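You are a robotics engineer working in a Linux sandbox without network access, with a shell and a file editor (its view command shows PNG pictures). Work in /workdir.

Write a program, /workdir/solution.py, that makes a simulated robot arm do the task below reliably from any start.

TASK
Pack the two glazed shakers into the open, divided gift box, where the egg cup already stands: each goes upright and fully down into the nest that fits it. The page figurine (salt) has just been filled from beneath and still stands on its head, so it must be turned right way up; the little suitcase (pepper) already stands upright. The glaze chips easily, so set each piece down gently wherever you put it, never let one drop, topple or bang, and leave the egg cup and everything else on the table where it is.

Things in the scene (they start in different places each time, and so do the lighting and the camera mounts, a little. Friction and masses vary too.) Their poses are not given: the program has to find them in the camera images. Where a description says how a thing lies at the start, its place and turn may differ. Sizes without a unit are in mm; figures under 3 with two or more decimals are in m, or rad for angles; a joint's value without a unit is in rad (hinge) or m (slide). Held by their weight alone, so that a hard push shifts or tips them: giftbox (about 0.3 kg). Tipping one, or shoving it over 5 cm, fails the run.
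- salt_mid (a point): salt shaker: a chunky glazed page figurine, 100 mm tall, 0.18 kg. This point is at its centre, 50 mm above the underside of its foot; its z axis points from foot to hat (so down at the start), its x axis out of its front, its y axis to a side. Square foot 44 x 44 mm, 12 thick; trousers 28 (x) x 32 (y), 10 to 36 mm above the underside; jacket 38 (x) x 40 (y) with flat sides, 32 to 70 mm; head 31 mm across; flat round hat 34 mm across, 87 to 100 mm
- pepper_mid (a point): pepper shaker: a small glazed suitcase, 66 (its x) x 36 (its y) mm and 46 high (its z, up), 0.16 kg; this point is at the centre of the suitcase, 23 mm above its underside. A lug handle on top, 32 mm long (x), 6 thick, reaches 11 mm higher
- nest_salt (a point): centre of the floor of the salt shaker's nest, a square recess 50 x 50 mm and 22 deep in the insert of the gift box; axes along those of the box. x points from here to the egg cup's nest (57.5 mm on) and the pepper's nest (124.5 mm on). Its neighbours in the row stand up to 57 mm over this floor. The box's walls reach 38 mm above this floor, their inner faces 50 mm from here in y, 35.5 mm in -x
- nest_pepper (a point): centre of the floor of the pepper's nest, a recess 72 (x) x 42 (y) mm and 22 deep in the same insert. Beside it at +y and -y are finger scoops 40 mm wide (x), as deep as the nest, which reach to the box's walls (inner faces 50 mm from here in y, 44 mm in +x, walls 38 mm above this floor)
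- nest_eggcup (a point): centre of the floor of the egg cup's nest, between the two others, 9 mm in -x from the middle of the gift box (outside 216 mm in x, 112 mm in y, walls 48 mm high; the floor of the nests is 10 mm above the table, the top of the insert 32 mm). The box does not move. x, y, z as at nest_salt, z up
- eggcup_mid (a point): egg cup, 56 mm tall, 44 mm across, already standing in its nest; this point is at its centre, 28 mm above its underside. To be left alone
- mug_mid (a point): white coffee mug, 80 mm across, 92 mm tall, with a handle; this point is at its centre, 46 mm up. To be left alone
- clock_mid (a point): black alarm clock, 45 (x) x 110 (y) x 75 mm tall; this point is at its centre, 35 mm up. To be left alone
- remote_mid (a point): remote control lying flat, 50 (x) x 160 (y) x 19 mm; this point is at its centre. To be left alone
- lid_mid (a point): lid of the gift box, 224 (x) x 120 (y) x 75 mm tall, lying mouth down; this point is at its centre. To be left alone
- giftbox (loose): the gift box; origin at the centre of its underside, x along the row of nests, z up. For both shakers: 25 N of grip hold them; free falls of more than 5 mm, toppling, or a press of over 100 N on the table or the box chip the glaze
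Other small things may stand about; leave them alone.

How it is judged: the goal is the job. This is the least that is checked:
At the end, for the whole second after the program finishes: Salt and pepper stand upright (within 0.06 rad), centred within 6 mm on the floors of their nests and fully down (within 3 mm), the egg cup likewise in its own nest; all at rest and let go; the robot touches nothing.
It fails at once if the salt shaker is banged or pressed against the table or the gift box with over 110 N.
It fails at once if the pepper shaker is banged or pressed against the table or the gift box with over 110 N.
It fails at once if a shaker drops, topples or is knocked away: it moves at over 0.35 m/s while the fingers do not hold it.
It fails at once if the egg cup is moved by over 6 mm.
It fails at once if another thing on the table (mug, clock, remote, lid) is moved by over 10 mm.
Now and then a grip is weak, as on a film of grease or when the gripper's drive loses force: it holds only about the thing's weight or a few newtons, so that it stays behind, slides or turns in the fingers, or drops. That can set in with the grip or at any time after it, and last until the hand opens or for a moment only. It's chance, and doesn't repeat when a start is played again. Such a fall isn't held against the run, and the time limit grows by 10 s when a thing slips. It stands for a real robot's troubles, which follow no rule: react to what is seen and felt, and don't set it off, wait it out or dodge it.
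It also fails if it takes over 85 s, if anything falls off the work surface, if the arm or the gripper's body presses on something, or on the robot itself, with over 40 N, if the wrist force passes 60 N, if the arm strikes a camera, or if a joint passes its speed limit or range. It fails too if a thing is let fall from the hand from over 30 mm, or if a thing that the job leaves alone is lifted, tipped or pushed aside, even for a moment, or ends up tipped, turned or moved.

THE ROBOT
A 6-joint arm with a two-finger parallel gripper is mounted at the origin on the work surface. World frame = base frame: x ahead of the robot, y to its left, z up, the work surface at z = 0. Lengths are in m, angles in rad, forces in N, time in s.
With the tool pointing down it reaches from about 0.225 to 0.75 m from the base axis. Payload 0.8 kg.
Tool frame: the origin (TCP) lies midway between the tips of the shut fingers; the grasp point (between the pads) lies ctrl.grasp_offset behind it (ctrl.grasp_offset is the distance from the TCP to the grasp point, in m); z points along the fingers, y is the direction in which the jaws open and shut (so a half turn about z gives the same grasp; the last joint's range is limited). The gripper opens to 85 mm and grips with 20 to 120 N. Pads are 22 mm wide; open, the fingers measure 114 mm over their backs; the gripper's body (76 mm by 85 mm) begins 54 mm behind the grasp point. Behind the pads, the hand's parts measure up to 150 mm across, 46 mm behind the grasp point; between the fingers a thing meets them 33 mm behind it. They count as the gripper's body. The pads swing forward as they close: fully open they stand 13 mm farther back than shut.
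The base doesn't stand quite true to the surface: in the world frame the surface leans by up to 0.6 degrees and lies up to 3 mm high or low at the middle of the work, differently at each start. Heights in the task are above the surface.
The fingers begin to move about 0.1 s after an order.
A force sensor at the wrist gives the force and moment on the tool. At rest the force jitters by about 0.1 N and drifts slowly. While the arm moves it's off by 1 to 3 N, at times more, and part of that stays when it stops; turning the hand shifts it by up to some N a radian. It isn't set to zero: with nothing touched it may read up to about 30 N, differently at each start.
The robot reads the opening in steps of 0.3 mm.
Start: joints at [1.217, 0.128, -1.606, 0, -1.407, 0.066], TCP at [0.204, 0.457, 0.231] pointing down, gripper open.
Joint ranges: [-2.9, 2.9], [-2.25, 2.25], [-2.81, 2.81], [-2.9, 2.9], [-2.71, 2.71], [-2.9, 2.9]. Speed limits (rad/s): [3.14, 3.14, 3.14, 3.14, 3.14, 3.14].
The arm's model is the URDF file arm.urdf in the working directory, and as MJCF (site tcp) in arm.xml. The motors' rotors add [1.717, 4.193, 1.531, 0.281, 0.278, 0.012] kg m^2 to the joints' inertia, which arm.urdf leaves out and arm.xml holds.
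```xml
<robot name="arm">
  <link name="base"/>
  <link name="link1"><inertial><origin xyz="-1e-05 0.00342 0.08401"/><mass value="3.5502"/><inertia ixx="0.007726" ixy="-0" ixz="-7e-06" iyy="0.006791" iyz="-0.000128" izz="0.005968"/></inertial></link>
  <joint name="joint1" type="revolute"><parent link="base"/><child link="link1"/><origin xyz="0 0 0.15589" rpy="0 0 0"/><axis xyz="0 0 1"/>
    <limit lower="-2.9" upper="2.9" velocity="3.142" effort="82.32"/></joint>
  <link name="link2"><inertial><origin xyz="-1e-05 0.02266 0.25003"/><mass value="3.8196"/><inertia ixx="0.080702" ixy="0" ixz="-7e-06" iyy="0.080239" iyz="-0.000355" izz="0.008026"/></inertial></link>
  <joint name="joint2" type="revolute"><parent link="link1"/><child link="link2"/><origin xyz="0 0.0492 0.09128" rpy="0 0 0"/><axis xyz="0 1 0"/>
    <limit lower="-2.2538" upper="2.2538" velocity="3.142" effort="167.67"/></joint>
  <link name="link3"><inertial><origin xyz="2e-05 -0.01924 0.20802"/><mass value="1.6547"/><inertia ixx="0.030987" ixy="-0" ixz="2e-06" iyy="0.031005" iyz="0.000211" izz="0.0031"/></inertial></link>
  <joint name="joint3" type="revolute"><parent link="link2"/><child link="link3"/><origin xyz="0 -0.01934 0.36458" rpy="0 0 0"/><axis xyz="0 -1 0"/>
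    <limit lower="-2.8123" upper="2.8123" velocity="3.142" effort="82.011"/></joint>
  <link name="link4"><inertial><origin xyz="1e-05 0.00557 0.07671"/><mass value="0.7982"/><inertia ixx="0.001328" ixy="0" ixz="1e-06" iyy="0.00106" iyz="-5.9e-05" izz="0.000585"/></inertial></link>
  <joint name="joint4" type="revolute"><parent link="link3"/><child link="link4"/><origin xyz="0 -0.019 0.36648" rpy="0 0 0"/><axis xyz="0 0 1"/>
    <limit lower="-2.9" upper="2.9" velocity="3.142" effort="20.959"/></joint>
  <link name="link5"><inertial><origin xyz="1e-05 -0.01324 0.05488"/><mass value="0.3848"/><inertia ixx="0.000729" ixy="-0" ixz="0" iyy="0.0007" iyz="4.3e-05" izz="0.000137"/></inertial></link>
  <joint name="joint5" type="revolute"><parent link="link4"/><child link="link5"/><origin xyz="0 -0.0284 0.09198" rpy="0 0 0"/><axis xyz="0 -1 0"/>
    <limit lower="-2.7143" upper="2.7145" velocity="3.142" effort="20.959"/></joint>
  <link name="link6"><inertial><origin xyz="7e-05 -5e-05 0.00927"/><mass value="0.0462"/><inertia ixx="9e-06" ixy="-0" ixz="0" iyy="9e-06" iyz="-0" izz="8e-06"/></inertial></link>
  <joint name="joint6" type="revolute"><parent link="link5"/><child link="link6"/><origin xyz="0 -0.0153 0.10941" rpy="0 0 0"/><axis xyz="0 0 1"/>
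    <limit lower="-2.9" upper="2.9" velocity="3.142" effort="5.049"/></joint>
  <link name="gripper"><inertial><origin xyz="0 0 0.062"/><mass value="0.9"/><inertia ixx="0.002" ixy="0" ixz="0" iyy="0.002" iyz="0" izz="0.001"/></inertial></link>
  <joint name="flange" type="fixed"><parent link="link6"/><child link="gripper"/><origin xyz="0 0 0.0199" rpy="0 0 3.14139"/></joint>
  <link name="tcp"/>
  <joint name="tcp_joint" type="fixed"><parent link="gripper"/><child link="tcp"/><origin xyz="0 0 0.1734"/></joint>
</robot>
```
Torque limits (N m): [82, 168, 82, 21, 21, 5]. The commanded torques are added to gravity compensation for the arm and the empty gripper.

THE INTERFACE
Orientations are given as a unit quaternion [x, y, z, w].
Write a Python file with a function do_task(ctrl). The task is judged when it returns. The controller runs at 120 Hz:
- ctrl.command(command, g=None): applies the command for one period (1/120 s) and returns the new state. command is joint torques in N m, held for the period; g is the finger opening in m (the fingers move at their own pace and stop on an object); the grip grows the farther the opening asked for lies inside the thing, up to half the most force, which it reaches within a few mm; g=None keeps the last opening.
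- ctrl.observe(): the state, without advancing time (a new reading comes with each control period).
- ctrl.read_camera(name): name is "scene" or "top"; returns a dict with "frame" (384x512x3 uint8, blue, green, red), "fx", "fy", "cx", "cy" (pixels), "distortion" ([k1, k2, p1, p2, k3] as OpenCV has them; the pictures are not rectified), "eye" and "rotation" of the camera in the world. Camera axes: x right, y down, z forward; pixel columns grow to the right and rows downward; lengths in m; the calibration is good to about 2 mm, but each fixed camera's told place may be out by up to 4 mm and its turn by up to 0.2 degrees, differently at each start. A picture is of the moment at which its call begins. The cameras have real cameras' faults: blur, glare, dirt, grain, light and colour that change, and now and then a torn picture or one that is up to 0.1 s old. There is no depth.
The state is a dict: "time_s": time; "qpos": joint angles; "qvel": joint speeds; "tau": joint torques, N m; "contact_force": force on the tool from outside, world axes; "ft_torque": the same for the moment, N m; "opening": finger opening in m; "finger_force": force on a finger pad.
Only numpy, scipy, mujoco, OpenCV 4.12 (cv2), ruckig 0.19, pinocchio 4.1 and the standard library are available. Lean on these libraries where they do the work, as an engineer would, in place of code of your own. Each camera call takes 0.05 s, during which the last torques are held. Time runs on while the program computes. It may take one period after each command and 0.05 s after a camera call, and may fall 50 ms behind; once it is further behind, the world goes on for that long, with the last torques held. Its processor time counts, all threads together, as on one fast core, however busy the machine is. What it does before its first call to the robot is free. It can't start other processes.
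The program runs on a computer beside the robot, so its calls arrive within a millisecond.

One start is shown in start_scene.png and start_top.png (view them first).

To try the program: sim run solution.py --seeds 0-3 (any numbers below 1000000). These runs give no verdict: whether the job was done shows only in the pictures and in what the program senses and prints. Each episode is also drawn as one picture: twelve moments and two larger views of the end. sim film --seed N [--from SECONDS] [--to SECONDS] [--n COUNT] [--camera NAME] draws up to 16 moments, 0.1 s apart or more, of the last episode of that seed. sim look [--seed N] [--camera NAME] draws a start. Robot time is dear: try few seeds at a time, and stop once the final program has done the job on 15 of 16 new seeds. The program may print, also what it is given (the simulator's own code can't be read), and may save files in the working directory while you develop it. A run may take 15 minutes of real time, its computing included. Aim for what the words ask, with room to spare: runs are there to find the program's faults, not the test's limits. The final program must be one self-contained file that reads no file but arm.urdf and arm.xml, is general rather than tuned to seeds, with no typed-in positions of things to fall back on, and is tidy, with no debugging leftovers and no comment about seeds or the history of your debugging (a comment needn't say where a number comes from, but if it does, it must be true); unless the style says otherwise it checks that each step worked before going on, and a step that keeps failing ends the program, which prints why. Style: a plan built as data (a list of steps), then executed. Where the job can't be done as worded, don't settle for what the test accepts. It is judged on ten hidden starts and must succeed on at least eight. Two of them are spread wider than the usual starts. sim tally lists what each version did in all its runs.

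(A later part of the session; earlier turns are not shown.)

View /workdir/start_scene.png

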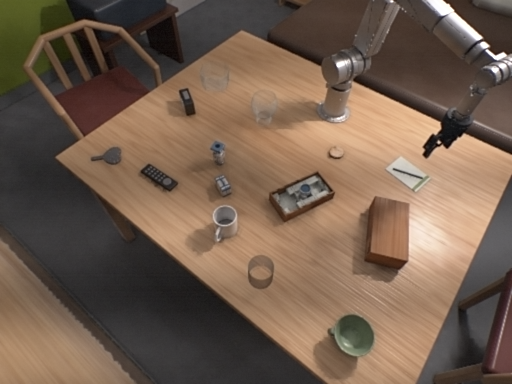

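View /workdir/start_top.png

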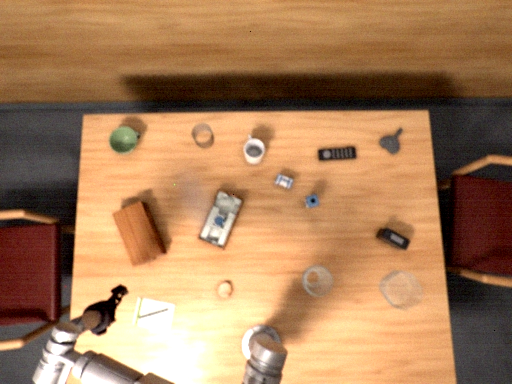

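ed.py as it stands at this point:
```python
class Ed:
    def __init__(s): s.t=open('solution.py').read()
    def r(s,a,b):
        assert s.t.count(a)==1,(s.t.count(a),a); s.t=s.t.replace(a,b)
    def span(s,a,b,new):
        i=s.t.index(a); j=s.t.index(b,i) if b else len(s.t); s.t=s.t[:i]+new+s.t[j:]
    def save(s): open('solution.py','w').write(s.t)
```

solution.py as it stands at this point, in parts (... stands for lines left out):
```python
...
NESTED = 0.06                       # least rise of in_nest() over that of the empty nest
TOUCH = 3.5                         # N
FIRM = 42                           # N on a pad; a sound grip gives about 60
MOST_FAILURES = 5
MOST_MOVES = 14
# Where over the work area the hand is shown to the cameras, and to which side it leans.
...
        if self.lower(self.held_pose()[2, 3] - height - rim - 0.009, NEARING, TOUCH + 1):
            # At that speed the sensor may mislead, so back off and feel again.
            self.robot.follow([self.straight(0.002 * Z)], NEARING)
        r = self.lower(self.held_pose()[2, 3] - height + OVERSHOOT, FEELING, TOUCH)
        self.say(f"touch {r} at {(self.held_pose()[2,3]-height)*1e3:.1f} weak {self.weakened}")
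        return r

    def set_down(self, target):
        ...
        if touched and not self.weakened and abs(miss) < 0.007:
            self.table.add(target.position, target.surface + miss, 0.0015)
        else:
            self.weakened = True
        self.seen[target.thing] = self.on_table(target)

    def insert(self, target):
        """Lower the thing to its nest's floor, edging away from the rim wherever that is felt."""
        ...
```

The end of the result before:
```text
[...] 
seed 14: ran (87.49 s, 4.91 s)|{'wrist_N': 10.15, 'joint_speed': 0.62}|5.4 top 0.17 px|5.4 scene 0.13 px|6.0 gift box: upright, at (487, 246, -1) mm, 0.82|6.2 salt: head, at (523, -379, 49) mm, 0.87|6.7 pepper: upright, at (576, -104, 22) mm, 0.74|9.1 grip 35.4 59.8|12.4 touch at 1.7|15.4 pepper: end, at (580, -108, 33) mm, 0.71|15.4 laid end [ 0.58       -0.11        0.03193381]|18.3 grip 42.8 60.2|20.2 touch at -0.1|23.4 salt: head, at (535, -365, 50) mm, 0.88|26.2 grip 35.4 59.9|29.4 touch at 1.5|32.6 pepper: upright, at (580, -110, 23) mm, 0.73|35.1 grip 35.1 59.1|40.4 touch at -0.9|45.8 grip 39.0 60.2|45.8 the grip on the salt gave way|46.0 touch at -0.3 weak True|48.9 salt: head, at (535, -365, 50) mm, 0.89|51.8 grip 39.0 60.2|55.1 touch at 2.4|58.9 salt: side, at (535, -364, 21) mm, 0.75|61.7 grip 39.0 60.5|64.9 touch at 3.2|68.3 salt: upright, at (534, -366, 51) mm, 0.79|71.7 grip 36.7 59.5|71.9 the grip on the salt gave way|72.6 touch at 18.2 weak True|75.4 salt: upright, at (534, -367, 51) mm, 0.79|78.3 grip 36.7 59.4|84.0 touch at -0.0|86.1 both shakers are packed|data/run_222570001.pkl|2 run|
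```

```bash
cd /workdir; grep -o "nest margin.*" all.txt | sort | uniq -c | head -8; python - <<'E'
from ed import Ed
import re
e=Ed()
e.t=re.sub(r'        self\.say\(f"(grip|lever|nest margin|touch) .*\n','',e.t)
e.r("        r = self.lower(self.held_pose()[2, 3] - height + OVERSHOOT, FEELING, TOUCH)\n        return r\n","        return self.lower(self.held_pose()[2, 3] - height + OVERSHOOT, FEELING, TOUCH)\n")
e.r("        else:\n            self.weakened = True\n","")
e.r("MOST_FAILURES = 5","MOST_FAILURES = 6")
e.save()
E
awk 'length>100{print FILENAME": "FNR": "length}' solution.py | wc -l; cat -n solution.py | sed -n '1,470p' | cut -c3-
```

```bash
cd /workdir; sleep 2; cat -n solution.py | sed -n '471,900p'| cut -c3-; awk 'length>110{print FNR": "length}' solution.py; wc -l solution.py
```

```text
      1 nest margin 0.16
      1 nest margin 0.17
      5 nest margin 0.18
      5 nest margin 0.19
      3 nest margin 0.20
      2 nest margin 0.21
      3 nest margin 0.22
      1 nest margin 0.23
36
   1	"""Pack the salt and pepper shakers into the gift box.
   2	
   3	The things are found by fitting drawn models to both cameras' pictures, after the cameras
   4	have been calibrated on the robot's own fingertips. A shaker that does not stand upright is
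   5	turned by quarter turns: gripped with the hand leaning 45 degrees, swung over, and set down.
   6	Each move is planned as a list of steps, executed, and checked before the next is planned.
   7	"""
   8	from collections import deque, namedtuple
   9	from dataclasses import dataclass, replace
  10	from itertools import product
  11	
  12	import cv2
  13	import mujoco
  14	import numpy as np
  15	import ruckig
  16	from scipy.interpolate import CubicSpline
  17	from scipy.ndimage import label
  18	from scipy.optimize import least_squares
  19	from scipy.spatial import cKDTree
  20	from scipy.spatial.transform import Rotation
  21	
  22	cv2.setNumThreads(1)
  23	
  24	MM = 1e-3
  25	X, Y, Z = np.eye(3)
  26	
  27	
  28	class StepFailed(Exception):
  29	    """A step's check did not hold."""
  30	
  31	
  32	# ---------------------------------------------------------------- geometry
  33	
  34	def pose(position=(0, 0, 0), rotation=np.eye(3)):
  35	    matrix = np.eye(4)
  36	    matrix[:3, :3], matrix[:3, 3] = rotation, position
  37	    return matrix
  38	
  39	
  40	def turn(axis, angle):
  41	    return cv2.Rodrigues(axis * float(angle))[0]
  42	
  43	
  44	def apply(matrix, points):
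  45	    return points @ matrix[:3, :3].T + matrix[:3, 3]
  46	
  47	
  48	def shifted(matrix, offset):
  49	    return pose(matrix[:3, 3] + offset, matrix[:3, :3])
  50	
  51	
  52	def at_height(matrix, z):
  53	    return shifted(matrix, (z - matrix[2, 3]) * Z)
  54	
  55	
  56	def unit(vector):
  57	    return np.asarray(vector) / np.linalg.norm(vector)
  58	
  59	
  60	def level_distance(a, b):
  61	    return np.linalg.norm(a[:2] - b[:2])
  62	
  63	
  64	def millimetres(position):
  65	    return "({:.0f}, {:.0f}, {:.0f}) mm".format(*position / MM)
  66	
  67	
  68	def tool_pose(tip, ahead, jaw):
  69	    return pose(tip, np.array([np.cross(jaw, ahead), jaw, ahead]).T)
  70	
  71	
  72	def grid(*axes):
  73	    return np.stack(np.meshgrid(*axes, indexing="ij"), -1).reshape(-1, len(axes))
  74	
  75	
  76	def disc(radius):
  77	    return cv2.getStructuringElement(cv2.MORPH_ELLIPSE, (2 * radius + 1,) * 2)
  78	
  79	
  80	# ---------------------------------------------------------------- models of the things
  81	
  82	# Usual look of each material as (blueness, brightness); the table is (0, 0).
  83	WHITE, BLUE, BLACK, WOOD = (0.65, 0.05), (0.8, -0.35), (0.45, -0.9), (-0.2, -0.4)
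  84	
  85	
  86	def prism(outline, z0, z1, colour):
  87	    """Faces (corners, normal, colour) of an anticlockwise outline drawn out along z, in mm."""
  88	    low, high = (np.c_[outline, np.full(len(outline), z)] * MM for z in (z0, z1))
  89	    faces = [(high, Z, colour), (low, -Z, colour)]
  90	    for i in range(len(outline) if z1 > z0 else 0):
  91	        normal = np.cross(low[i] - low[i - 1], Z)
  92	        corners = np.array([low[i - 1], low[i], high[i], high[i - 1]])
  93	        faces.append((corners, unit(normal), colour))
  94	    return faces
  95	
  96	
  97	def block(x0, x1, y0, y1, z0, z1, colour):
  98	    return prism([(x0, y0), (x1, y0), (x1, y1), (x0, y1)], z0, z1, colour)
  99	
 100	
 101	def column(x_size, y_size, z0, z1, colour):
 102	    return block(-x_size / 2, x_size / 2, -y_size / 2, y_size / 2, z0, z1, colour)
 103	
 104	
 105	def cylinder(diameter, z0, z1, colour, x=0):
 106	    angles = (np.arange(12) + 0.5) * np.pi / 6
 107	    return prism(np.c_[np.cos(angles), np.sin(angles)] * diameter / 2 + (x, 0), z0, z1, colour)
 108	
 109	
 110	def placed(faces, matrix):
 111	    return [(apply(matrix, c), matrix[:3, :3] @ n, colour) for c, n, colour in faces]
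 112	
 113	
 114	class Shape:
 115	    """Coloured faces. Those of one colour that face the same way share a shade in a picture."""
 116	
 117	    def __init__(self, faces):
 118	        self.faces = faces
 119	        self.corners = np.vstack([f[0] for f in faces])
 120	        self.ends = np.cumsum([0] + [len(f[0]) for f in faces]).tolist()
 121	        self.centres = np.array([f[0].mean(0) for f in faces])
 122	        self.normals = np.array([f[1] for f in faces])
 123	        keys = [(colour, np.argmax(np.r_[n, -n])) for _, n, colour in faces]
 124	        shades = sorted(set(keys))
 125	        self.shade = [shades.index(k) for k in keys]
 126	        self.colours = np.array([colour for colour, _ in shades])
 127	        self.palette = np.float32([(0, 0, 0)] + [(*colour, 1) for colour in self.colours])
 128	
 129	
 130	def salt_shape():
 131	    skin = (0.5, -0.1)
 132	    jacket = [(19.5, -13), (19.5, 13), (13, 19.5), (-13, 19.5),
 133	              (-19.5, 13), (-19.5, -13), (-13, -19.5), (13, -19.5)]
 134	    return Shape(column(43, 43, -50, -39, BLUE) + cylinder(18, -50.2, -50.2, BLACK)
 135	                 + cylinder(29, -39, -18, skin) + prism(jacket, -18, 18, WHITE)
 136	                 + cylinder(22, 18, 22, BLUE) + cylinder(29, 22, 37, skin)
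 137	                 + cylinder(34, 37, 41, skin) + cylinder(32, 41, 50, BLUE))
 138	
 139	
 140	def pepper_shape():
 141	    trim = (0.75, -0.35)
 142	    faces = column(32, 6, 23, 34, trim)
 143	    xs, ys, zs = (-33, -27, -20.5, -15.5, 15.5, 20.5, 27, 33), (-18, -1, 1, 18), (-23, -14, 14, 23)
 144	    for i, j, k in product(range(7), range(3), range(3)):
 145	        strap, seam, guard = i in (2, 4), j == 1, i in (0, 6) and k != 1
 146	        cell = block(*xs[i:i + 2], *ys[j:j + 2], *zs[k:k + 2], trim if strap or seam or guard else WHITE)
 147	        faces += [f for f in cell if f[0][0] @ f[1] > abs(f[1]) @ (33, 18, 23) * MM - 1e-6]
 148	    return Shape(faces)
 149	
 150	
 151	def box_shape():
 152	    floor, hollow = (0.62, -0.05), (0.4, -0.4)
 153	    faces = block(-102, 102, -50, 50, 10, 10, floor)
 154	    insert = [(-102, -91.5, -50, 50), (-41.5, -34, -50, 50), (16, 22, -50, 50),
 155	              (94, 102, -50, 50)]
 156	    for x0, x1, y in ((-91.5, -41.5, 25), (-34, 16, 25), (22, 38, 21), (78, 94, 21)):
 157	        insert += [(x0, x1, y, 50), (x0, x1, -50, -y)]
 158	    for outline in insert:
 159	        faces += block(*outline, 10, 32, hollow)[2:] + block(*outline, 32, 32, WHITE)
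 160	    inside, rim = (-0.1, -0.5), (-0.1, -0.4)
 161	    faces += prism([(-102, -50), (-102, 50), (102, 50), (102, -50)], 32.2, 48, inside)[2:]
 162	    faces += column(216, 112, 0, 48, WOOD)[2:]
 163	    for outline in ((-108, 108, 50, 56), (-108, 108, -56, -50),
 164	                    (-108, -102, -50, 50), (102, 108, -50, 50)):
 165	        faces += block(*outline, 48, 48, rim)
 166	    china = (0.62, -0.1)
 167	    faces += cylinder(32, 10, 44, china, -9) + cylinder(45, 44, 66, china, -9)
 168	    return Shape(faces + cylinder(34, 66.2, 66.2, BLUE, -9))
 169	
 170	
 171	def hand_shape():
 172	    """The shut hand in the tool frame."""
 173	    pad, link = (0.3, -0.6), (0.2, -0.8)
 174	    parts = [(6, [(7.5, -38), (12.5, -38), (12.5, -7), (7.5, -7)]),
 175	             (7, [(13, -51), (24, -53), (28, -46), (13, -42)]),
 176	             (12, [(4, -63), (15, -63), (13.5, -38), (2, -38)]),
 177	             (18, [(7, -105), (19, -105), (15, -63), (4, -63)]),
 178	             (8, [(24, -53), (53, -93), (60, -89), (29, -47)]),
 179	             (7, [(40, -104), (54, -93), (42, -81), (39, -92)]),
 180	             (17, [(0, -115), (39, -115), (39, -102), (19, -76), (0, -75)])]
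 181	    finger = [face for half, outline in parts for face in prism(outline, -half, half, link)]
 182	    finger = placed(finger, pose(rotation=np.array([Y, Z, X]).T))
 183	    return Shape(column(22, 15, -37.5, 0, pad) + cylinder(75, -160, -108, link)
 184	                 + finger + placed(finger, pose(rotation=turn(Z, np.pi))))
 185	
 186	
 187	@dataclass(frozen=True)
 188	class Grip:
 189	    """Where the hand holds a thing, in the thing's own frame."""
 190	    point: tuple                    # grasp point, mm
 191	    back: tuple                     # from there towards the wrist
 192	    width: float
 193	    jaw: tuple = (0, 1, 0)
 194	
 195	
 196	@dataclass(frozen=True)
 197	class Rest:
 198	    """One way a thing can rest on the table."""
 199	    up: tuple                       # in its own frame
 200	    height: float                   # of its origin above the table
 201	    period: float = 2 * np.pi       # turn about the vertical after which it looks the same
 202	    lifting: Grip = None            # from straight above
 203	    turning: Grip = None            # leaning, for a quarter turn ...
 204	    then: str = None                # ... into this rest
 205	
 206	    def pose(self, position, yaw):
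 207	        level = Rotation.align_vectors([Z], [self.up])[0].as_matrix()
 208	        return pose(position, turn(Z, yaw) @ level)
 209	
 210	
 211	@dataclass(frozen=True, eq=False)
 212	class Thing:
 213	    name: str
 214	    shape: Shape
 215	    rests: dict
 216	    mass: float = 0.0
 217	    nest: tuple = None              # its origin when packed, in the box's frame
 218	
 219	    def bulk(self, spacing):
 220	        """Points that fill its bounding box."""
 221	        ends = zip(self.shape.corners.min(0), self.shape.corners.max(0))
 222	        return grid(*(np.linspace(a, b, int((b - a) / spacing) + 2) for a, b in ends))
 223	
 224	
 225	BOX = Thing("gift box", box_shape(), {"upright": Rest((0, 0, 1), 0.0)})
 226	SALT = Thing("salt", salt_shape(), {
 227	    # The turning grip lies off centre to keep the wide foot clear of the fingers' links.
 228	    "head": Rest((0, 0, -1), 0.050, np.pi / 2, Grip((0, 0, -46), (0, 0, -1), 0.044),
 229	                 Grip((15, 0, 2), (1, 0, -1), 0.039), "side"),
 230	    "side": Rest((1, 0, -0.043), 0.0203, 2 * np.pi, Grip((8, 0, 0), (1, 0, 0), 0.039),
 231	                 Grip((11, 0, 9), (1, 0, 1), 0.039), "upright"),
 232	    "upright": Rest((0, 0, 1), 0.050, np.pi / 2, Grip((0, 0, 21), (0, 0, 1), 0.039)),
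 233	}, mass=0.18, nest=(-0.0665, 0, 0.060))
 234	PEPPER = Thing("pepper", pepper_shape(), {
 235	    "side": Rest((0, 1, 0), 0.018, 2 * np.pi, Grip((0, 10, 0), (0, 1, 0), 0.066, (1, 0, 0)),
 236	                 Grip((0, 12, 10), (0, 1, 1), 0.066, (1, 0, 0)), "upright"),
 237	    "end": Rest((1, 0, 0), 0.033, 2 * np.pi, Grip((18, 0, 0), (1, 0, 0), 0.036),
 238	                Grip((17, 0, 12), (1, 0, 1), 0.036), "upright"),
 239	    "upright": Rest((0, 0, 1), 0.023, np.pi, Grip((0, 0, 16), (0, 0, 1), 0.036)),
 240	}, mass=0.16, nest=(0.058, 0, 0.033))
 241	HAND = hand_shape()
 242	NEST_DEPTH = 0.022
 243	EGG_CUP_TOP = np.array([-0.009, 0, 0.066])      # in the box's frame
 244	
 245	
 246	# ---------------------------------------------------------------- cameras
 247	
 248	class Camera:
 249	    """A camera's told calibration and the correction found for its place and turn."""
 250	    PRIOR = np.array([0.0025] * 3 + [0.0025] * 3)
 251	
 252	    def __init__(self, shot):
 253	        self.matrix = np.array([[shot["fx"], 0, shot["cx"]], [0, shot["fy"], shot["cy"]], [0, 0, 1]])
 254	        self.distortion = np.asarray(shot["distortion"], float)
 255	        self.told = np.array(shot["eye"]), Rotation.from_quat(shot["rotation"]).as_matrix()
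 256	        self.correct(np.zeros(6))
 257	
 258	    def correct(self, error):
 259	        self.eye = self.told[0] + error[:3] * self.PRIOR[:3]
 260	        self.rotation = cv2.Rodrigues(error[3:] * self.PRIOR[3:])[0] @ self.told[1]
 261	
 262	    def project(self, points):
 263	        local = (np.asarray(points) - self.eye) @ self.rotation
 264	        x, y = local[..., 0] / local[..., 2], local[..., 1] / local[..., 2]
 265	        k1, k2, p1, p2, k3 = self.distortion
 266	        r2 = x * x + y * y
 267	        radial = 1 + r2 * (k1 + r2 * (k2 + r2 * k3))
 268	        u = x * radial + 2 * p1 * x * y + p2 * (r2 + 2 * x * x)
 269	        v = y * radial + 2 * p2 * x * y + p1 * (r2 + 2 * y * y)
 270	        return np.stack([u, v], -1) * np.diag(self.matrix)[:2] + self.matrix[:2, 2]
 271	
 272	    def sample(self, image, points, border=0):
 273	        """The image's values at a 2-D array of world points."""
 274	        return cv2.remap(image, self.project(points).astype(np.float32), None, cv2.INTER_LINEAR,
 275	                         borderValue=border)
 276	
 277	    def calibrate(self, marks):
 278	        """Fit the correction to marks (world point, Alignment); return the median miss in pixels."""
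 279	        def misses(error):
 280	            self.correct(error)
 281	            return np.concatenate([(self.project(p) - m.pixel) / m.pixel_error for p, m in marks] + [error])
 282	
 283	        self.correct(least_squares(misses, np.zeros(6), loss="soft_l1", f_scale=2).x)
 284	        return np.median([np.linalg.norm(self.project(p) - m.pixel) for p, m in marks])
 285	
 286	
 287	CELL = 0.005
 288	AREA_X, AREA_Y = np.arange(0.1, 0.85, CELL), np.arange(-0.62, 0.62, CELL)
 289	AREA = grid(AREA_X, AREA_Y, [0.0]).reshape(len(AREA_X), len(AREA_Y), 3)
 290	
 291	
 292	class View:
 293	    """One camera's picture, as blueness and brightness relative to the table's local colour."""
 294	
 295	    def __init__(self, camera, frames):
 296	        self.camera = camera
 297	        frames = [f.astype(np.float32) for f in frames]
 298	        level = np.median([f[::8, ::8].mean() for f in frames])
 299	        a, b, c = (f * np.float32(level / f[::8, ::8].mean()) for f in frames)
 300	        image = np.maximum(np.minimum(a, b), np.minimum(np.maximum(a, b), c))
 301	        table = self.table_colour(image)
 302	        blue, green, red = cv2.split(image / table)
 303	        # Where glare turns the table itself white, the picture says little.
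 304	        palest = cv2.medianBlur(image.min(2).clip(0, 255).astype(np.uint8), 41)
 305	        self.clarity = ((235 - palest.astype(np.float32)) / 50).clip(0.15, 1)
 306	        blueness = blue - red
 307	        self.redness = red - green
 308	        white = np.percentile(camera.sample(blueness, AREA[40::2, 20:-50:2]), 98.5)
 309	        self.features = cv2.merge([blueness * np.float32(0.8 / white),
 310	                                   0.65 * green + 0.35 * red - 1])
 311	
 312	    def table_colour(self, image):
 313	        small = cv2.resize(image, None, fx=0.25, fy=0.25, interpolation=cv2.INTER_AREA)
 314	        typical = np.median(self.camera.sample(image, AREA[::4, ::4]), (0, 1))
 315	        table = np.ones_like(small) * typical
 316	        for hue, shade, sigma in ((0.25, 0.6, 8), (0.12, 0.25, 5), (0.08, 0.15, 3)):
 317	            ratio = np.log((small + 4) / (table + 4))
 318	            bare = (abs(ratio[..., 0] - ratio[..., 2]) < hue) & (abs(ratio[..., 1]) < shade)
 319	            bare = bare.astype(np.float32)
 320	            table = ((cv2.GaussianBlur(small * bare[..., None], (0, 0), sigma) + 0.02 * table)
 321	                     / (cv2.GaussianBlur(bare, (0, 0), sigma)[..., None] + 0.02))
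 322	        return cv2.resize(table, None, fx=4, fy=4) + 1
 323	
 324	    def clarity_at(self, point):
 325	        return self.camera.sample(self.clarity, point[None, None], border=0.15)[0, 0]
 326	
 327	    def window(self, points, margin):
 328	        """Corner and size of the patch of the picture around some world points."""
 329	        pixels = self.camera.project(points)
 330	        corner = np.floor(pixels.min(0)).astype(int) - margin
 331	        return corner, np.ceil(pixels.max(0)).astype(int) + margin + 1 - corner
 332	
 333	    def patch(self, corner, size):
 334	        return cv2.warpAffine(self.features, np.c_[np.eye(2), -corner], tuple(size.tolist()),
 335	                              flags=cv2.INTER_NEAREST)
 336	
 337	    def paint(self, shape, matrix, corner, size, fine):
 338	        """The shape's shade numbers (0 is the background), at fine times the resolution."""
 339	        pixels = (self.camera.project(apply(matrix, shape.corners)) - corner + 0.5) * fine - 0.5
 340	        pixels = np.round(pixels * 16).astype(np.int32)
 341	        centres = apply(matrix, shape.centres)
 342	        sight = self.camera.eye - centres
 343	        facing = np.flatnonzero(np.einsum("ij,ij->i", sight, shape.normals @ matrix[:3, :3].T) > 0)
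 344	        # Seen from above, a higher face hides a lower one.
 345	        order = centres[facing, 2] - 1e-3 * np.linalg.norm(sight[facing], axis=1)
 346	        labels = np.zeros(size[::-1] * fine, np.uint8)
 347	        for i in facing[np.argsort(order)].tolist():
 348	            cv2.fillConvexPoly(labels, pixels[shape.ends[i]:shape.ends[i + 1]],
 349	                               shape.shade[i] + 1, shift=4)
 350	        return labels
 351	
 352	    def shares(self, shape, matrix, corner, size, fine):
 353	        """Each pixel's share of the background and of each shade of the shape."""
 354	        (width, height), count = size, len(shape.colours) + 1
 355	        labels = self.paint(shape, matrix, corner, size, fine).reshape(height, fine, width, fine)
 356	        cells = np.arange(height * width).reshape(height, 1, width, 1) * count + labels
 357	        shares = np.bincount(cells.ravel(), minlength=height * width * count)
 358	        return shares.reshape(height, width, count).astype(np.float32) / fine ** 2
 359	
 360	
 361	# ---------------------------------------------------------------- finding things
 362	
 363	BLUR = (1.1, 0.75)                  # pixels, of blueness and of brightness
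 364	WEIGHT = (0.5, 1.0)
 365	SHADOW_SLOPE = 0.85                 # blueness that white loses in shadow, per brightness lost
 366	
 367	
 368	@dataclass
 369	class Alignment:
 370	    pixel: np.ndarray
 371	    pixel_error: np.ndarray
 372	    turn: float
 373	    turn_error: float
 374	
 375	
 376	def align(view, shape, matrix, anchor, radius=None, turning=True, shadowed=False):
 377	    """Slide and turn a shape over a picture, with its shades free, until the two agree.
 378	
 379	    The result tells where the world point anchor is seen. With a radius (pixels), only that
 380	    much around the anchor is compared. A white shape that is shadowed by its own walls is
 381	    compared by a mix of the features that such shadows leave alone.
 382	    """
 383	    if radius:
 384	        corner = np.round(view.camera.project(anchor)).astype(int) - radius
 385	        size = np.full(2, 2 * radius + 1)
 386	    else:
 387	        corner, size = view.window(apply(matrix, shape.corners), 5)
 388	    patch, colours, weights = view.patch(corner, size), shape.colours.copy(), WEIGHT
 389	    if shadowed:
 390	        patch[..., 0] -= SHADOW_SLOPE * cv2.GaussianBlur(patch[..., 1], (0, 0), 0.6)
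 391	        colours[:, 0] -= SHADOW_SLOPE * colours[:, 1]
 392	        weights = (1.0,)
 393	    fine, lever = (6 if size.max() < 45 else 4), 0.4 * size.max()
 394	
 395	    def shares(x):
 396	        about = pose(anchor, turn(Z, x[2] / lever)) @ pose(-anchor)
 397	        return view.shares(shape, about @ matrix, corner - x[:2], size, fine)
 398	
 399	    x = np.zeros(3)
 400	    for _ in range(8):
 401	        drawn = shares(x)
 402	        turned = shares(x + Z / 2) - shares(x - Z / 2) if turning else 0 * drawn
 403	        inside = (drawn[..., 0] < 0.7).astype(np.uint8)
 404	        near = (cv2.dilate(inside, disc(3)) & (disc(radius) if radius else 1)) > 0
 405	        # What lies just outside the outline (shadows, neighbours) is carried on behind it.
 406	        outside = 1 - cv2.dilate(inside, disc(2)).astype(np.float32)
 407	        background = (cv2.GaussianBlur(patch * outside[..., None], (0, 0), 1.5)
 408	                      / (cv2.GaussianBlur(outside, (0, 0), 1.5)[..., None] + 1e-3))
 409	        normal, pull, squares = 1e-3 * np.eye(3), np.zeros(3), []
 410	        for k, (blur, weight) in enumerate(zip(BLUR, weights)):
 411	            soft = cv2.GaussianBlur(drawn, (0, 0), blur)
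 412	            mix, behind = soft[near, 1:], background[..., k]
 413	            wanted = (patch[..., k] - soft[..., 0] * behind)[near]
 414	            trust, ridge = np.ones(len(wanted)), 0.3 * np.eye(mix.shape[1])
 415	            for _ in range(2):
 416	                inverse = np.linalg.inv((mix.T * trust) @ mix + ridge)
 417	                shades = inverse @ (mix.T @ (trust * wanted) + ridge @ colours[:, k])
 418	                miss = wanted - mix @ shades
 419	                trust = 1 / np.hypot(1, miss / 0.1)
 420	            gy, gx = np.gradient(soft[..., 1:] @ shades)
 421	            by, bx = np.gradient(soft[..., 0])
 422	            twist = cv2.GaussianBlur(turned[..., 1:] @ shades + turned[..., 0] * behind, (0, 0), blur)
 423	            slopes = np.dstack([-gx - bx * behind, -gy - by * behind, twist])[near]
 424	            slopes -= mix @ (inverse @ ((mix.T * trust) @ slopes))
 425	            normal += weight * (slopes.T * trust) @ slopes
 426	            pull += weight * slopes.T @ (trust * miss)
 427	            squares.append(weight * np.mean(trust * miss ** 2))
 428	        step = np.linalg.solve(normal, pull).clip(-1, 1)
 429	        x += step
 430	        if np.abs(step).max() < 0.04:
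 431	            break
 432	    errors = np.sqrt(np.diag(np.linalg.inv(normal)) * np.mean(squares))
 433	    clarity = view.clarity_at(anchor)
 434	    return Alignment(view.camera.project(anchor) + x[:2], np.hypot(0.15, 2 * errors[:2]) / clarity,
 435	                     x[2] / lever, errors[2] / lever / clarity)
 436	
 437	
 438	def likeness(views, shape, matrix, offsets=np.zeros((1, 3)), part=None):
 439	    """Correlation of the shape, in its usual colours, with both pictures at each offset.
 440	
 441	    With part (another shape in the same frame), only what that covers is compared.
 442	    """
 443	    results = []
 444	    for view in views:
 445	        corner, size = view.window(apply(matrix, (part or shape).corners), 3)
 446	        drawn = shape.palette.take(view.paint(shape, matrix, corner, size, 3), axis=0)
 447	        drawn = cv2.resize(drawn, tuple(size.tolist()), interpolation=cv2.INTER_AREA)
 448	        drawn = cv2.GaussianBlur(drawn, (0, 0), 0.8)
 449	        covered = view.paint(part, matrix, corner, size, 1) if part else np.uint8(drawn[..., 2] > 0.6)
 450	        # Shadows darken what lies around the thing, so only its blueness is compared there.
 451	        regions = (cv2.dilate(covered, disc(2)), covered)
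 452	        moves = view.camera.project(matrix[:3, 3] + offsets) - view.camera.project(matrix[:3, 3])
 453	        reach = int(np.abs(moves).max() + 0.99)
 454	        patch = view.patch(corner - reach, size + 2 * reach)
 455	        starts = np.add.outer(np.arange(2 * reach + 1) * patch.shape[1], np.arange(2 * reach + 1))
 456	        shared = seen = expected = 1e-6
 457	        for k, (weight, region) in enumerate(zip(WEIGHT, regions)):
 458	            rows, columns = (index[::1 + region.size // 1500] for index in np.nonzero(region))
 459	            cells = starts[..., None] + rows * patch.shape[1] + columns
 460	            template = drawn[rows, columns, k] - drawn[rows, columns, k].mean()
 461	            values = patch[..., k].ravel().take(cells)
 462	            shared += weight * (values @ template)
 463	            seen += weight * (np.einsum("ijk,ijk->ij", values, values) - values.sum(2) ** 2 / len(rows))
 464	            expected += weight * (template @ template)
 465	        # The floor under the picture's contrast keeps faint things, such as glass, from matching.
 466	        scores = shared / np.sqrt(expected * np.maximum(seen, 0.6 * expected))
 467	        results.append(cv2.remap(scores, np.float32([moves + reach]), None, cv2.INTER_LINEAR)[0])
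 468	    return np.average(results, axis=0, weights=[view.clarity_at(matrix[:3, 3]) for view in views])
 469	
 470
```

```text
 471	@dataclass
 472	class Sighting:
 473	    thing: Thing
 474	    rest: str
 475	    pose: np.ndarray
 476	    score: float = 0.0
 477	
 478	    @property
 479	    def position(self):
 480	        return self.pose[:3, 3]
 481	
 482	    @property
 483	    def surface(self):
 484	        return self.position[2] - self.thing.rests[self.rest].height
 485	
 486	
 487	def refine(views, guess, doubt, keep_turn=False, mark=None):
 488	    """Fit the pose closely in each view and triangulate; the guess's height is good to doubt.
 489	
 490	    With mark (a point of the thing), only the few pixels around that point are used.
 491	    """
 492	    shape, matrix = guess.thing.shape, guess.pose
 493	    if mark is None:
 494	        heights = apply(matrix, shape.corners)[:, 2]
 495	        anchor, radius = np.r_[guess.position[:2], heights.max() - np.ptp(heights) / 4], None
 496	    else:
 497	        anchor, radius = apply(matrix, mark), 6
 498	    shadowed = guess.thing is BOX and mark is None
 499	    fits = [align(view, shape, matrix, anchor, radius, not keep_turn, shadowed) for view in views]
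 500	
 501	    def misses(offset):
 502	        seen = [(view.camera.project(anchor + offset) - fit.pixel) / fit.pixel_error
 503	                for view, fit in zip(views, fits)]
 504	        return np.r_[np.concatenate(seen), offset[2] / doubt]
 505	
 506	    offset = least_squares(misses, np.zeros(3), x_scale=MM).x
 507	    yaw = np.average([f.turn for f in fits], weights=[f.turn_error ** -2 for f in fits])
 508	    matrix = pose(guess.position + offset, turn(Z, yaw) @ matrix[:3, :3])
 509	    return replace(guess, pose=matrix, score=likeness(views, shape, matrix)[0])
 510	
 511	
 512	def in_nest(views, thing, box):
 513	    """How much better the nest's picture is matched with the thing in it than without."""
 514	    part = Shape(placed(thing.shape.faces, pose(thing.nest)))
 515	    offsets = grid(*[np.linspace(-0.003, 0.003, 5)] * 2, [0.0])
 516	    full, empty = (likeness(views, shape, box.pose, offsets, part).max()
 517	                   for shape in (Shape(BOX.shape.faces + part.faces), BOX.shape))
 518	    return full - empty
 519	
 520	
 521	def best(sightings):
 522	    return max(sightings, key=lambda seen: seen.score, default=None)
 523	
 524	
 525	def white_spots(views, height, sigma, count):
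 526	    """The places where both cameras see most of something white or blue at this height."""
 527	    maps = [view.camera.sample((view.features[..., 0] + 1 - view.clarity).clip(0, 0.8), AREA + height * Z)
 528	            for view in views]
 529	    both = np.minimum(*maps)
 530	    spots = cv2.GaussianBlur(both, (0, 0), sigma / CELL)
 531	    peaks = np.argwhere((spots == cv2.dilate(spots, disc(7))) & (spots > 0.15))
 532	    peaks = sorted(map(tuple, peaks), key=lambda p: -spots[p])
 533	    return [AREA[p].copy() for p in peaks[:count]]
 534	
 535	
 536	def search(views, thing, spots, rests, reach):
 537	    """Matches of the thing near spots on the table, in the given rests and any turn, best first."""
 538	    steps = np.linspace(-reach, reach, 17)
 539	    offsets, found = grid(steps, steps, [0.0]), []
 540	    for spot, name in product(spots, rests):
 541	        rest, tries = thing.rests[name], []
 542	        level = rest.pose(np.r_[spot[:2], spot[2] + rest.height], 0)
 543	        for yaw in np.arange(0, rest.period - 0.01, np.pi / 12):
 544	            matrix = pose(level[:3, 3], turn(Z, yaw) @ level[:3, :3])
 545	            scores = likeness(views, thing.shape, matrix, offsets)
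 546	            tries.append(Sighting(thing, name, shifted(matrix, offsets[scores.argmax()]), scores.max()))
 547	        found += sorted(tries, key=lambda s: -s.score)[:2]
 548	    return sorted(found, key=lambda s: -s.score)
 549	
 550	
 551	def clutter(views, known, arm_spheres):
 552	    """Points filling whatever both cameras see as other than table, known things or the arm."""
 553	    masks = []
 554	    for view in views:
 555	        blueness, brightness = cv2.split(cv2.GaussianBlur(view.features, (0, 0), 1))
 556	        wooden = np.uint8((brightness < -0.12) | (cv2.blur(view.redness, (5, 5)) > 0.05))
 557	        mask = np.uint8((blueness > 0.09) | (brightness < -0.55) | (view.clarity < 0.3))
 558	        mask |= cv2.morphologyEx(wooden, cv2.MORPH_OPEN, disc(10))
 559	        mask = cv2.morphologyEx(mask, cv2.MORPH_CLOSE, disc(3))
 560	        for seen in known:
 561	            drawn = view.paint(seen.thing.shape, seen.pose, np.zeros(2), np.array(mask.shape[::-1]), 1)
 562	            mask[cv2.dilate(drawn, disc(3)) > 0] = 0
 563	        for centre, radius in zip(*arm_spheres):
 564	            pixels = view.camera.matrix[0, 0] * radius / np.linalg.norm(centre - view.camera.eye)
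 565	            cv2.circle(mask, view.camera.project(centre).astype(int).tolist(), int(pixels) + 6, 0, -1)
 566	        masks.append(mask)
 567	    floor, levels = AREA[::2, ::2], np.arange(0, 0.19, 2 * CELL)
 568	    solid = np.array([np.minimum(*(view.camera.sample(mask, floor + z * Z)
 569	                                   for view, mask in zip(views, masks))) for z in levels]) > 0
 570	    # Chance overlaps of the two views hang in the air; real things stand on the table.
 571	    solid &= cv2.dilate(np.uint8(solid[:3].any(0)), disc(1)) > 0
 572	    blobs = label(solid)[0]
 573	    solid &= np.isin(blobs, blobs[:3])
 574	    level, row, col = np.nonzero(np.logical_or.accumulate(solid[::-1])[::-1])
 575	    return floor[row, col] + levels[level, None] * Z
 576	
 577	
 578	# ---------------------------------------------------------------- the arm
 579	
 580	def hand_spheres(opening):
 581	    """Centres (tool frame) and radii of spheres that cover the hand and the wrist."""
 582	    half = opening / 2 / MM
 583	    finger = [(half + 5, -12, 11), (half + 6, -30, 12), (half + 16, -55, 16),
 584	              (40 + half / 2, -80, 16), (48 + half / 4, -102, 16)]
 585	    body = [(0, -80, 24), (0, -120, 43), (0, -160, 43), (0, -200, 45), (0, -245, 50), (0, -303, 100)]
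 586	    y, z, radii = np.array(finger + [(-y, z, r) for y, z, r in finger] + body).T * MM
 587	    return np.c_[0 * y, y, z], radii
 588	
 589	
 590	def pad_setback(opening):
 591	    """How far the pads stand behind their shut place; they swing on 57.5 mm links."""
 592	    return 0.0572 - np.sqrt(0.0575 ** 2 - (opening / 2 - 0.0055) ** 2)
 593	
 594	
 595	class Kinematics:
 596	    def __init__(self):
 597	        self.model = mujoco.MjModel.from_xml_path("arm.xml")
 598	        self.model.opt.gravity[:] = 0
 599	        self.data = mujoco.MjData(self.model)
 600	        self.limit = self.model.jnt_range[:, 1] - 0.1
 601	
 602	    def tool(self, q):
 603	        self.data.qpos[:] = q
 604	        mujoco.mj_kinematics(self.model, self.data)
 605	        return pose(self.data.site_xpos[0], self.data.site_xmat[0].reshape(3, 3))
 606	
 607	    def jacobian(self):
 608	        """Of the tool, at the joint angles last given."""
 609	        mujoco.mj_comPos(self.model, self.data)
 610	        jacobian = np.zeros((6, 6))
 611	        mujoco.mj_jacSite(self.model, self.data, jacobian[:3], jacobian[3:], 0)
 612	        return jacobian
 613	
 614	    def spheres(self, q):
 615	        centres, radii = hand_spheres(0.085)
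 616	        centres = apply(self.tool(q), centres)
 617	        joints = self.data.xpos[1:6]
 618	        links = np.linspace(joints[:-1], joints[1:], 6).reshape(-1, 3)
 619	        return np.r_[centres, links], np.r_[radii, np.full(len(links), 0.07)]
 620	
 621	    def first_guess(self, target):
 622	        """Elbow-up joint angles for the same arm without its sideways offsets."""
 623	        shoulder, upper, fore, hand = 0.2472, 0.3646, 0.4585, 0.3027
 624	        wrist = target[:3, 3] - hand * target[:3, 2] - shoulder * Z
 625	        cosine = (wrist @ wrist - upper ** 2 - fore ** 2) / (2 * upper * fore)
 626	        base, bend = np.arctan2(wrist[1], wrist[0]), np.arccos(np.clip(cosine, -1, 0.99))
 627	        lean = (np.arctan2(np.hypot(*wrist[:2]), wrist[2])
 628	                - np.arctan2(fore * np.sin(bend), upper + fore * np.cos(bend)))
 629	        left = (turn(Z, base) @ turn(Y, lean + bend)).T @ target[:3, :3] @ turn(Z, np.pi)
 630	        return np.array([base, lean, -bend, np.arctan2(left[1, 2], left[0, 2]),
 631	                         -np.arccos(np.clip(left[2, 2], -1, 1)), np.arctan2(left[2, 1], -left[2, 0])])
 632	
 633	    def solve(self, target, near=None):
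 634	        """Joint angles for a tool pose, well within range and clear of singularities, or None."""
 635	        q = self.first_guess(target) if near is None else near.copy()
 636	        for _ in range(12):
 637	            now = self.tool(q)
 638	            error = np.concatenate([target[:3, 3] - now[:3, 3],
 639	                                    cv2.Rodrigues(target[:3, :3] @ now[:3, :3].T)[0][:, 0]])
 640	            if error @ error < 1e-9:
 641	                usable = (abs(q) < self.limit).all() and q[2] < -0.25 and q[4] < -0.3
 642	                return q if usable else None
 643	            jacobian = self.jacobian()
 644	            step = jacobian.T @ np.linalg.solve(jacobian @ jacobian.T + 1e-5 * np.eye(6), error)
 645	            q += step / max(1, abs(step).max() / 0.4)
 646	        return None
 647	
 648	    def line(self, q, offset):
 649	        """Joint path that moves the tool straight by offset, or None."""
 650	        start, path = self.tool(q), [q]
 651	        for share in np.linspace(0, 1, 3 + int(np.linalg.norm(offset) / 0.03))[1:]:
 652	            path.append(self.solve(shifted(start, share * offset), path[-1]))
 653	            if path[-1] is None:
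 654	                return None
 655	        return np.array(path)
 656	
 657	    def sweep(self, q0, q1, point):
 658	        """Joint path on which a point of the tool frame moves straight, if the arm allows it."""
 659	        count = 4 + int(abs(q1 - q0).max() / 0.15)
 660	        places = np.linspace(apply(self.tool(q0), point), apply(self.tool(q1), point), count)
 661	        path = []
 662	        for q, place in zip(np.linspace(q0, q1, count), places):
 663	            tool = self.tool(q)
 664	            path.append(self.solve(shifted(tool, place - apply(tool, point)), q))
 665	            if path[-1] is None:
 666	                return np.linspace(q0, q1, count)
 667	        return np.array(path)
 668	
 669	
 670	@dataclass(frozen=True)
 671	class Pace:
 672	    tool: float                     # m/s
 673	    joint: float                    # rad/s
 674	    ramp: float                     # s to full speed
 675	    braking: float = 12.0           # rad/s^2, when stopped early
 676	
 677	
 678	BRISK, CAREFUL = Pace(0.6, 2.0, 0.3), Pace(0.35, 1.5, 0.3, 4.0)
 679	REACHING, NEARING, FEELING = Pace(0.15, 1.0, 0.15), Pace(0.06, 0.5, 0.12), Pace(0.016, 0.5, 0.08)
 680	PERIOD = 1 / 120
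 681	SENSOR_SETBACK = 0.193              # from the TCP to the point that moments are given about
 682	
 683	
 684	class Robot:
 685	    """Computed-torque control of the arm, with its gripper, force sensor and cameras."""
 686	    BANDWIDTH = np.array([30, 30, 30, 35, 35, 45.0])
 687	    DRY_FRICTION = np.array([1.3, 2.4, 1.3, 0.33, 0.33, 0.06])
 688	    VISCOUS_FRICTION = np.array([0.55, 1.4, 0.73, 0.18, 0.18, 0.1])
 689	
 690	    def __init__(self, ctrl):
 691	        self.ctrl, self.kin = ctrl, Kinematics()
 692	        self.state = ctrl.observe()
 693	        self.q = np.array(self.state["qpos"])
 694	        self.opening = self.state["opening"]
 695	        self.trim = np.zeros(6)
 696	        self.payload = 0.0
 697	        self.forces = deque(maxlen=24)
 698	        self.cameras = {}
 699	
 700	    def tool(self):
 701	        return self.kin.tool(self.q)
 702	
 703	    def force(self, count):
 704	        """Mean force and moment over the last readings."""
 705	        return np.mean(list(self.forces)[-count:], axis=0)
 706	
 707	    def payload_torque(self):
 708	        self.kin.tool(self.q)
 709	        return self.kin.jacobian()[2] * 9.81 * self.payload
 710	
 711	    def tick(self, v=np.zeros(6), a=np.zeros(6)):
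 712	        model, data, w = self.kin.model, self.kin.data, self.BANDWIDTH
 713	        torque = self.payload_torque()
 714	        error = self.q - self.state["qpos"]
 715	        self.trim = (self.trim + 0.15 * w ** 3 * error * PERIOD).clip(-0.002 * w ** 2, 0.002 * w ** 2)
 716	        data.qvel[:] = v
 717	        data.qacc[:] = a + w ** 2 * error + 1.6 * w * (v - self.state["qvel"]) + self.trim
 718	        mujoco.mj_inverse(model, data)
 719	        torque += data.qfrc_inverse + self.DRY_FRICTION * np.tanh(v / 0.01) + self.VISCOUS_FRICTION * v
 720	        self.state = self.ctrl.command(torque, self.opening)
 721	        self.forces.append(np.r_[self.state["contact_force"], self.state["ft_torque"]])
 722	
 723	    def wait(self, seconds):
 724	        for _ in range(round(seconds / PERIOD)):
 725	            self.tick()
 726	
 727	    def relax(self):
 728	        """Leave the arm to its gravity compensation and friction, to look or to think."""
 729	        self.wait(0.08)
 730	        self.trim[:] = 0
 731	        self.state = self.ctrl.command(self.payload_torque(), self.opening)
 732	
 733	    def timed(self, path, pace):
 734	        """Joint angles, one per period, along a path from rest to rest."""
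 735	        places = np.array([self.kin.tool(q)[:3, 3] for q in path])
 736	        spans = np.maximum(abs(np.diff(path, axis=0)).max() / pace.joint,
 737	                           np.linalg.norm(np.diff(places, axis=0), axis=1).max() / pace.tool)
 738	        length = max(spans * (len(path) - 1), 1e-6)
 739	        order, profile = ruckig.InputParameter(1), ruckig.Trajectory(1)
 740	        order.target_position, order.max_velocity = [length], [1.0]
 741	        order.max_acceleration, order.max_jerk = [1 / pace.ramp], [3 / pace.ramp ** 2]
 742	        ruckig.Ruckig(1).calculate(order, profile)
 743	        progress = [profile.at_time(min(t, profile.duration))[0][0]
 744	                    for t in np.arange(0, profile.duration + PERIOD, PERIOD)]
 745	        return CubicSpline(np.linspace(0, length, len(path)), path)(progress)
 746	
 747	    def follow(self, paths, pace, stop=lambda: False):
 748	        """Run along the paths, rounding their corners. True if stop() ended the motion."""
 749	        moves = np.zeros((0, 6))
 750	        for path in (path for path in paths if np.ptp(path, axis=0).max() > 1e-4):
 751	            more = np.diff(self.timed(path, pace), axis=0)
 752	            overlap = min(round(0.7 * pace.ramp / PERIOD), len(moves) // 2, len(more) // 2)
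 753	            more[:overlap] += moves[len(moves) - overlap:]
 754	            moves = np.r_[moves[:len(moves) - overlap], more]
 755	        if not len(moves):
 756	            return False
 757	        angles = self.q + np.r_[np.zeros((1, 6)), np.cumsum(moves, axis=0)]
 758	        end = len(moves) * PERIOD
 759	        motion = CubicSpline(np.linspace(0, end, len(angles)), angles, bc_type="clamped")
 760	        time, rate, slowing = 0.0, 1.0, 0.0
 761	        while time < end and rate > 0:
 762	            self.q, v = motion(time), motion(time, 1)
 763	            self.tick(rate * v, rate ** 2 * motion(time, 2) - slowing * v)
 764	            if not slowing and stop():
 765	                slowing = min(pace.braking / (abs(v).max() + 1e-6), 0.5 / PERIOD)
 766	            rate -= slowing * PERIOD
 767	            time += rate * PERIOD
 768	        self.q = motion(min(time, end))
 769	        return slowing > 0
 770	
 771	    def move_fingers(self, opening, speed):
 772	        count = int(abs(opening - self.opening) / speed / PERIOD) + 2
 773	        for self.opening in np.linspace(self.opening, opening, count):
 774	            self.tick()
 775	
 776	    def look(self):
 777	        """A view from each camera, each the median of three pictures."""
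 778	        self.relax()
 779	        shots = [{name: self.ctrl.read_camera(name) for name in ("top", "scene")} for _ in range(3)]
 780	        self.cameras = self.cameras or {name: Camera(shot) for name, shot in shots[0].items()}
 781	        return [View(camera, [shot[name]["frame"] for shot in shots])
 782	                for name, camera in self.cameras.items()]
 783	
 784	
 785	# ---------------------------------------------------------------- planning
 786	
 787	Step = namedtuple("Step", "action arguments", defaults=[()])
 788	
 789	PARK = pose((0.25, 0.06, 0.23), turn(Y, np.pi) @ turn(Z, np.pi / 2))
 790	ABOVE_GRASP = 0.06                  # the last stretch down, which is made under force guard
 791	ABOVE_TABLE = 0.03
 792	ABOVE_NEST = NEST_DEPTH + 0.05
 793	CLEAR_HEIGHT = 0.125                # of the fingertips, to pass over a standing shaker
 794	OVERSHOOT = 0.007                   # how far past the expected height a touch is sought
 795	WIDE = 0.085
 796	
 797	Transfer = namedtuple("Transfer", "grasp approach carry target")
 798	
 799	
 800	@dataclass
 801	class Grasp:
 802	    thing: Thing
 803	    in_tool: np.ndarray             # the thing's pose in the tool frame
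 804	    width: float
 805	    q: np.ndarray = None
 806	    clearance: float = 0.0
 807	
 808	    @property
 809	    def opening(self):
 810	        return min(self.width + 0.028, WIDE)
 811	
 812	    def tool_for(self, thing_pose):
 813	        return thing_pose @ np.linalg.inv(self.in_tool)
 814	
 815	    def spheres(self):
 816	        """Of the hand with the thing in it."""
 817	        centres, radii = hand_spheres(self.width)
 818	        bulk = apply(self.in_tool, self.thing.bulk(0.03))
 819	        return np.r_[centres, bulk], np.r_[radii, np.zeros(len(bulk))]
 820	
 821	
 822	class Table:
 823	    """The table's plane, from its known tolerance and the heights seen or felt so far."""
 824	    MIDDLE = np.array([0.5, 0.0])
 825	
 826	    def __init__(self):
 827	        self.rows, self.heights = list(np.diag([1 / 0.003, 1 / 0.006, 1 / 0.006])), [0, 0, 0]
 828	        self.plane = np.zeros(3)
 829	
 830	    def add(self, place, height, error):
 831	        self.rows.append(np.r_[1, place[:2] - self.MIDDLE] / error)
 832	        self.heights.append(height / error)
 833	        self.plane = np.linalg.lstsq(np.array(self.rows), self.heights, rcond=None)[0]
 834	
 835	    def below(self, place):
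 836	        return np.r_[place[:2], self.plane @ np.r_[1, place[:2] - self.MIDDLE]]
 837	
 838	
 839	class Obstacles:
 840	    def __init__(self, clutter_points, sightings, table):
 841	        filled = [apply(seen.pose, seen.thing.bulk(0.01)) for seen in sightings]
 842	        self.tree = cKDTree(np.vstack([clutter_points, *filled]), balanced_tree=False)
 843	        self.table = table
 844	
 845	    def gaps(self, points):
 846	        return np.minimum(self.tree.query(points, distance_upper_bound=0.15)[0], 0.15)
 847	
 848	    def clearance(self, tools, spheres, table=False):
 849	        centres, radii = spheres
 850	        points = np.array([apply(tool, centres) for tool in tools])
 851	        gaps = self.gaps(points)
 852	        return ((np.minimum(gaps, points[..., 2] - self.table.plane[0]) if table else gaps) - radii).min()
 853	
 854	    def shaft(self, tool, spheres):
 855	        """Clearance on the way straight down to a pose."""
 856	        return self.clearance([shifted(tool, z * Z) for z in (0, 0.02, 0.05)], spheres)
 857	
 858	
 859	def crowding(clearance):
 860	    """Cost of coming close to things, in radians of joint travel."""
 861	    return 150 * max(0, 0.03 - clearance)
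 862	
 863	
 864	def strain(q):
 865	    """Cost of nearing a singularity or a joint's limit, in radians of joint travel."""
 866	    return 4 * (max(0, q[4] + 0.8) + max(0, q[2] + 0.8) + max(0, abs(q).max() - 2.5))
 867	
 868	
 869	class Planner:
 870	    def __init__(self, kin, grasp_offset):
 871	        self.kin, self.grasp_offset = kin, grasp_offset
 872	
 873	    def route(self, q0, q1, obstacles, spheres, point=np.zeros(3), lift=0.0):
 874	        """Paths up, across and down, at the lowest height that is clear, or None."""
 875	        z0, z1 = (apply(self.kin.tool(q), point)[2] for q in (q0, q1))
 876	        for z in np.arange(min(z0, z1) + lift, 0.33, 0.02):
 877	            up, down = self.kin.line(q0, max(z - z0, 0) * Z), self.kin.line(q1, max(z - z1, 0) * Z)
 878	            if up is None or down is None:
 879	                return None
 880	            ends = [self.kin.tool(up[-1]), self.kin.tool(down[-1])]
 881	            if obstacles.clearance(ends, spheres, table=True) < 0.018:
 882	                continue
 883	            across = self.kin.sweep(up[-1], down[-1], point)
 884	            tools = [self.kin.tool(q) for q in CubicSpline(range(len(across)), across)(
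 885	                np.linspace(0, len(across) - 1, 2 * len(across)))]
 886	            if obstacles.clearance(tools, spheres, table=True) >= 0.018:
 887	                return [up, across, down[::-1]]
 888	        return None
 889	
 890	    def grasps(self, seen, grip, obstacles, least):
 891	        """The reachable ways to take a thing in this grip with at least the given clearance."""
 892	        ahead, jaw = -unit(grip.back), np.array(grip.jaw, float)
 893	        tip = np.array(grip.point) * MM + (self.grasp_offset + pad_setback(grip.width)) * ahead
 894	        period = seen.thing.rests[seen.rest].period
 895	        spins = np.arange(0, np.pi if abs(ahead[2]) == 1 else 2 * np.pi, period)
 896	        found = []
 897	        for spin, side in product(spins, (jaw, -jaw)):
 898	            hold = tool_pose(tip, ahead, side)
 899	            grasp = Grasp(seen.thing, np.linalg.inv(hold), grip.width)
 900	            tool = seen.pose @ pose(rotation=turn(Z, spin)) @ hold
974: 111
1378 solution.py
```

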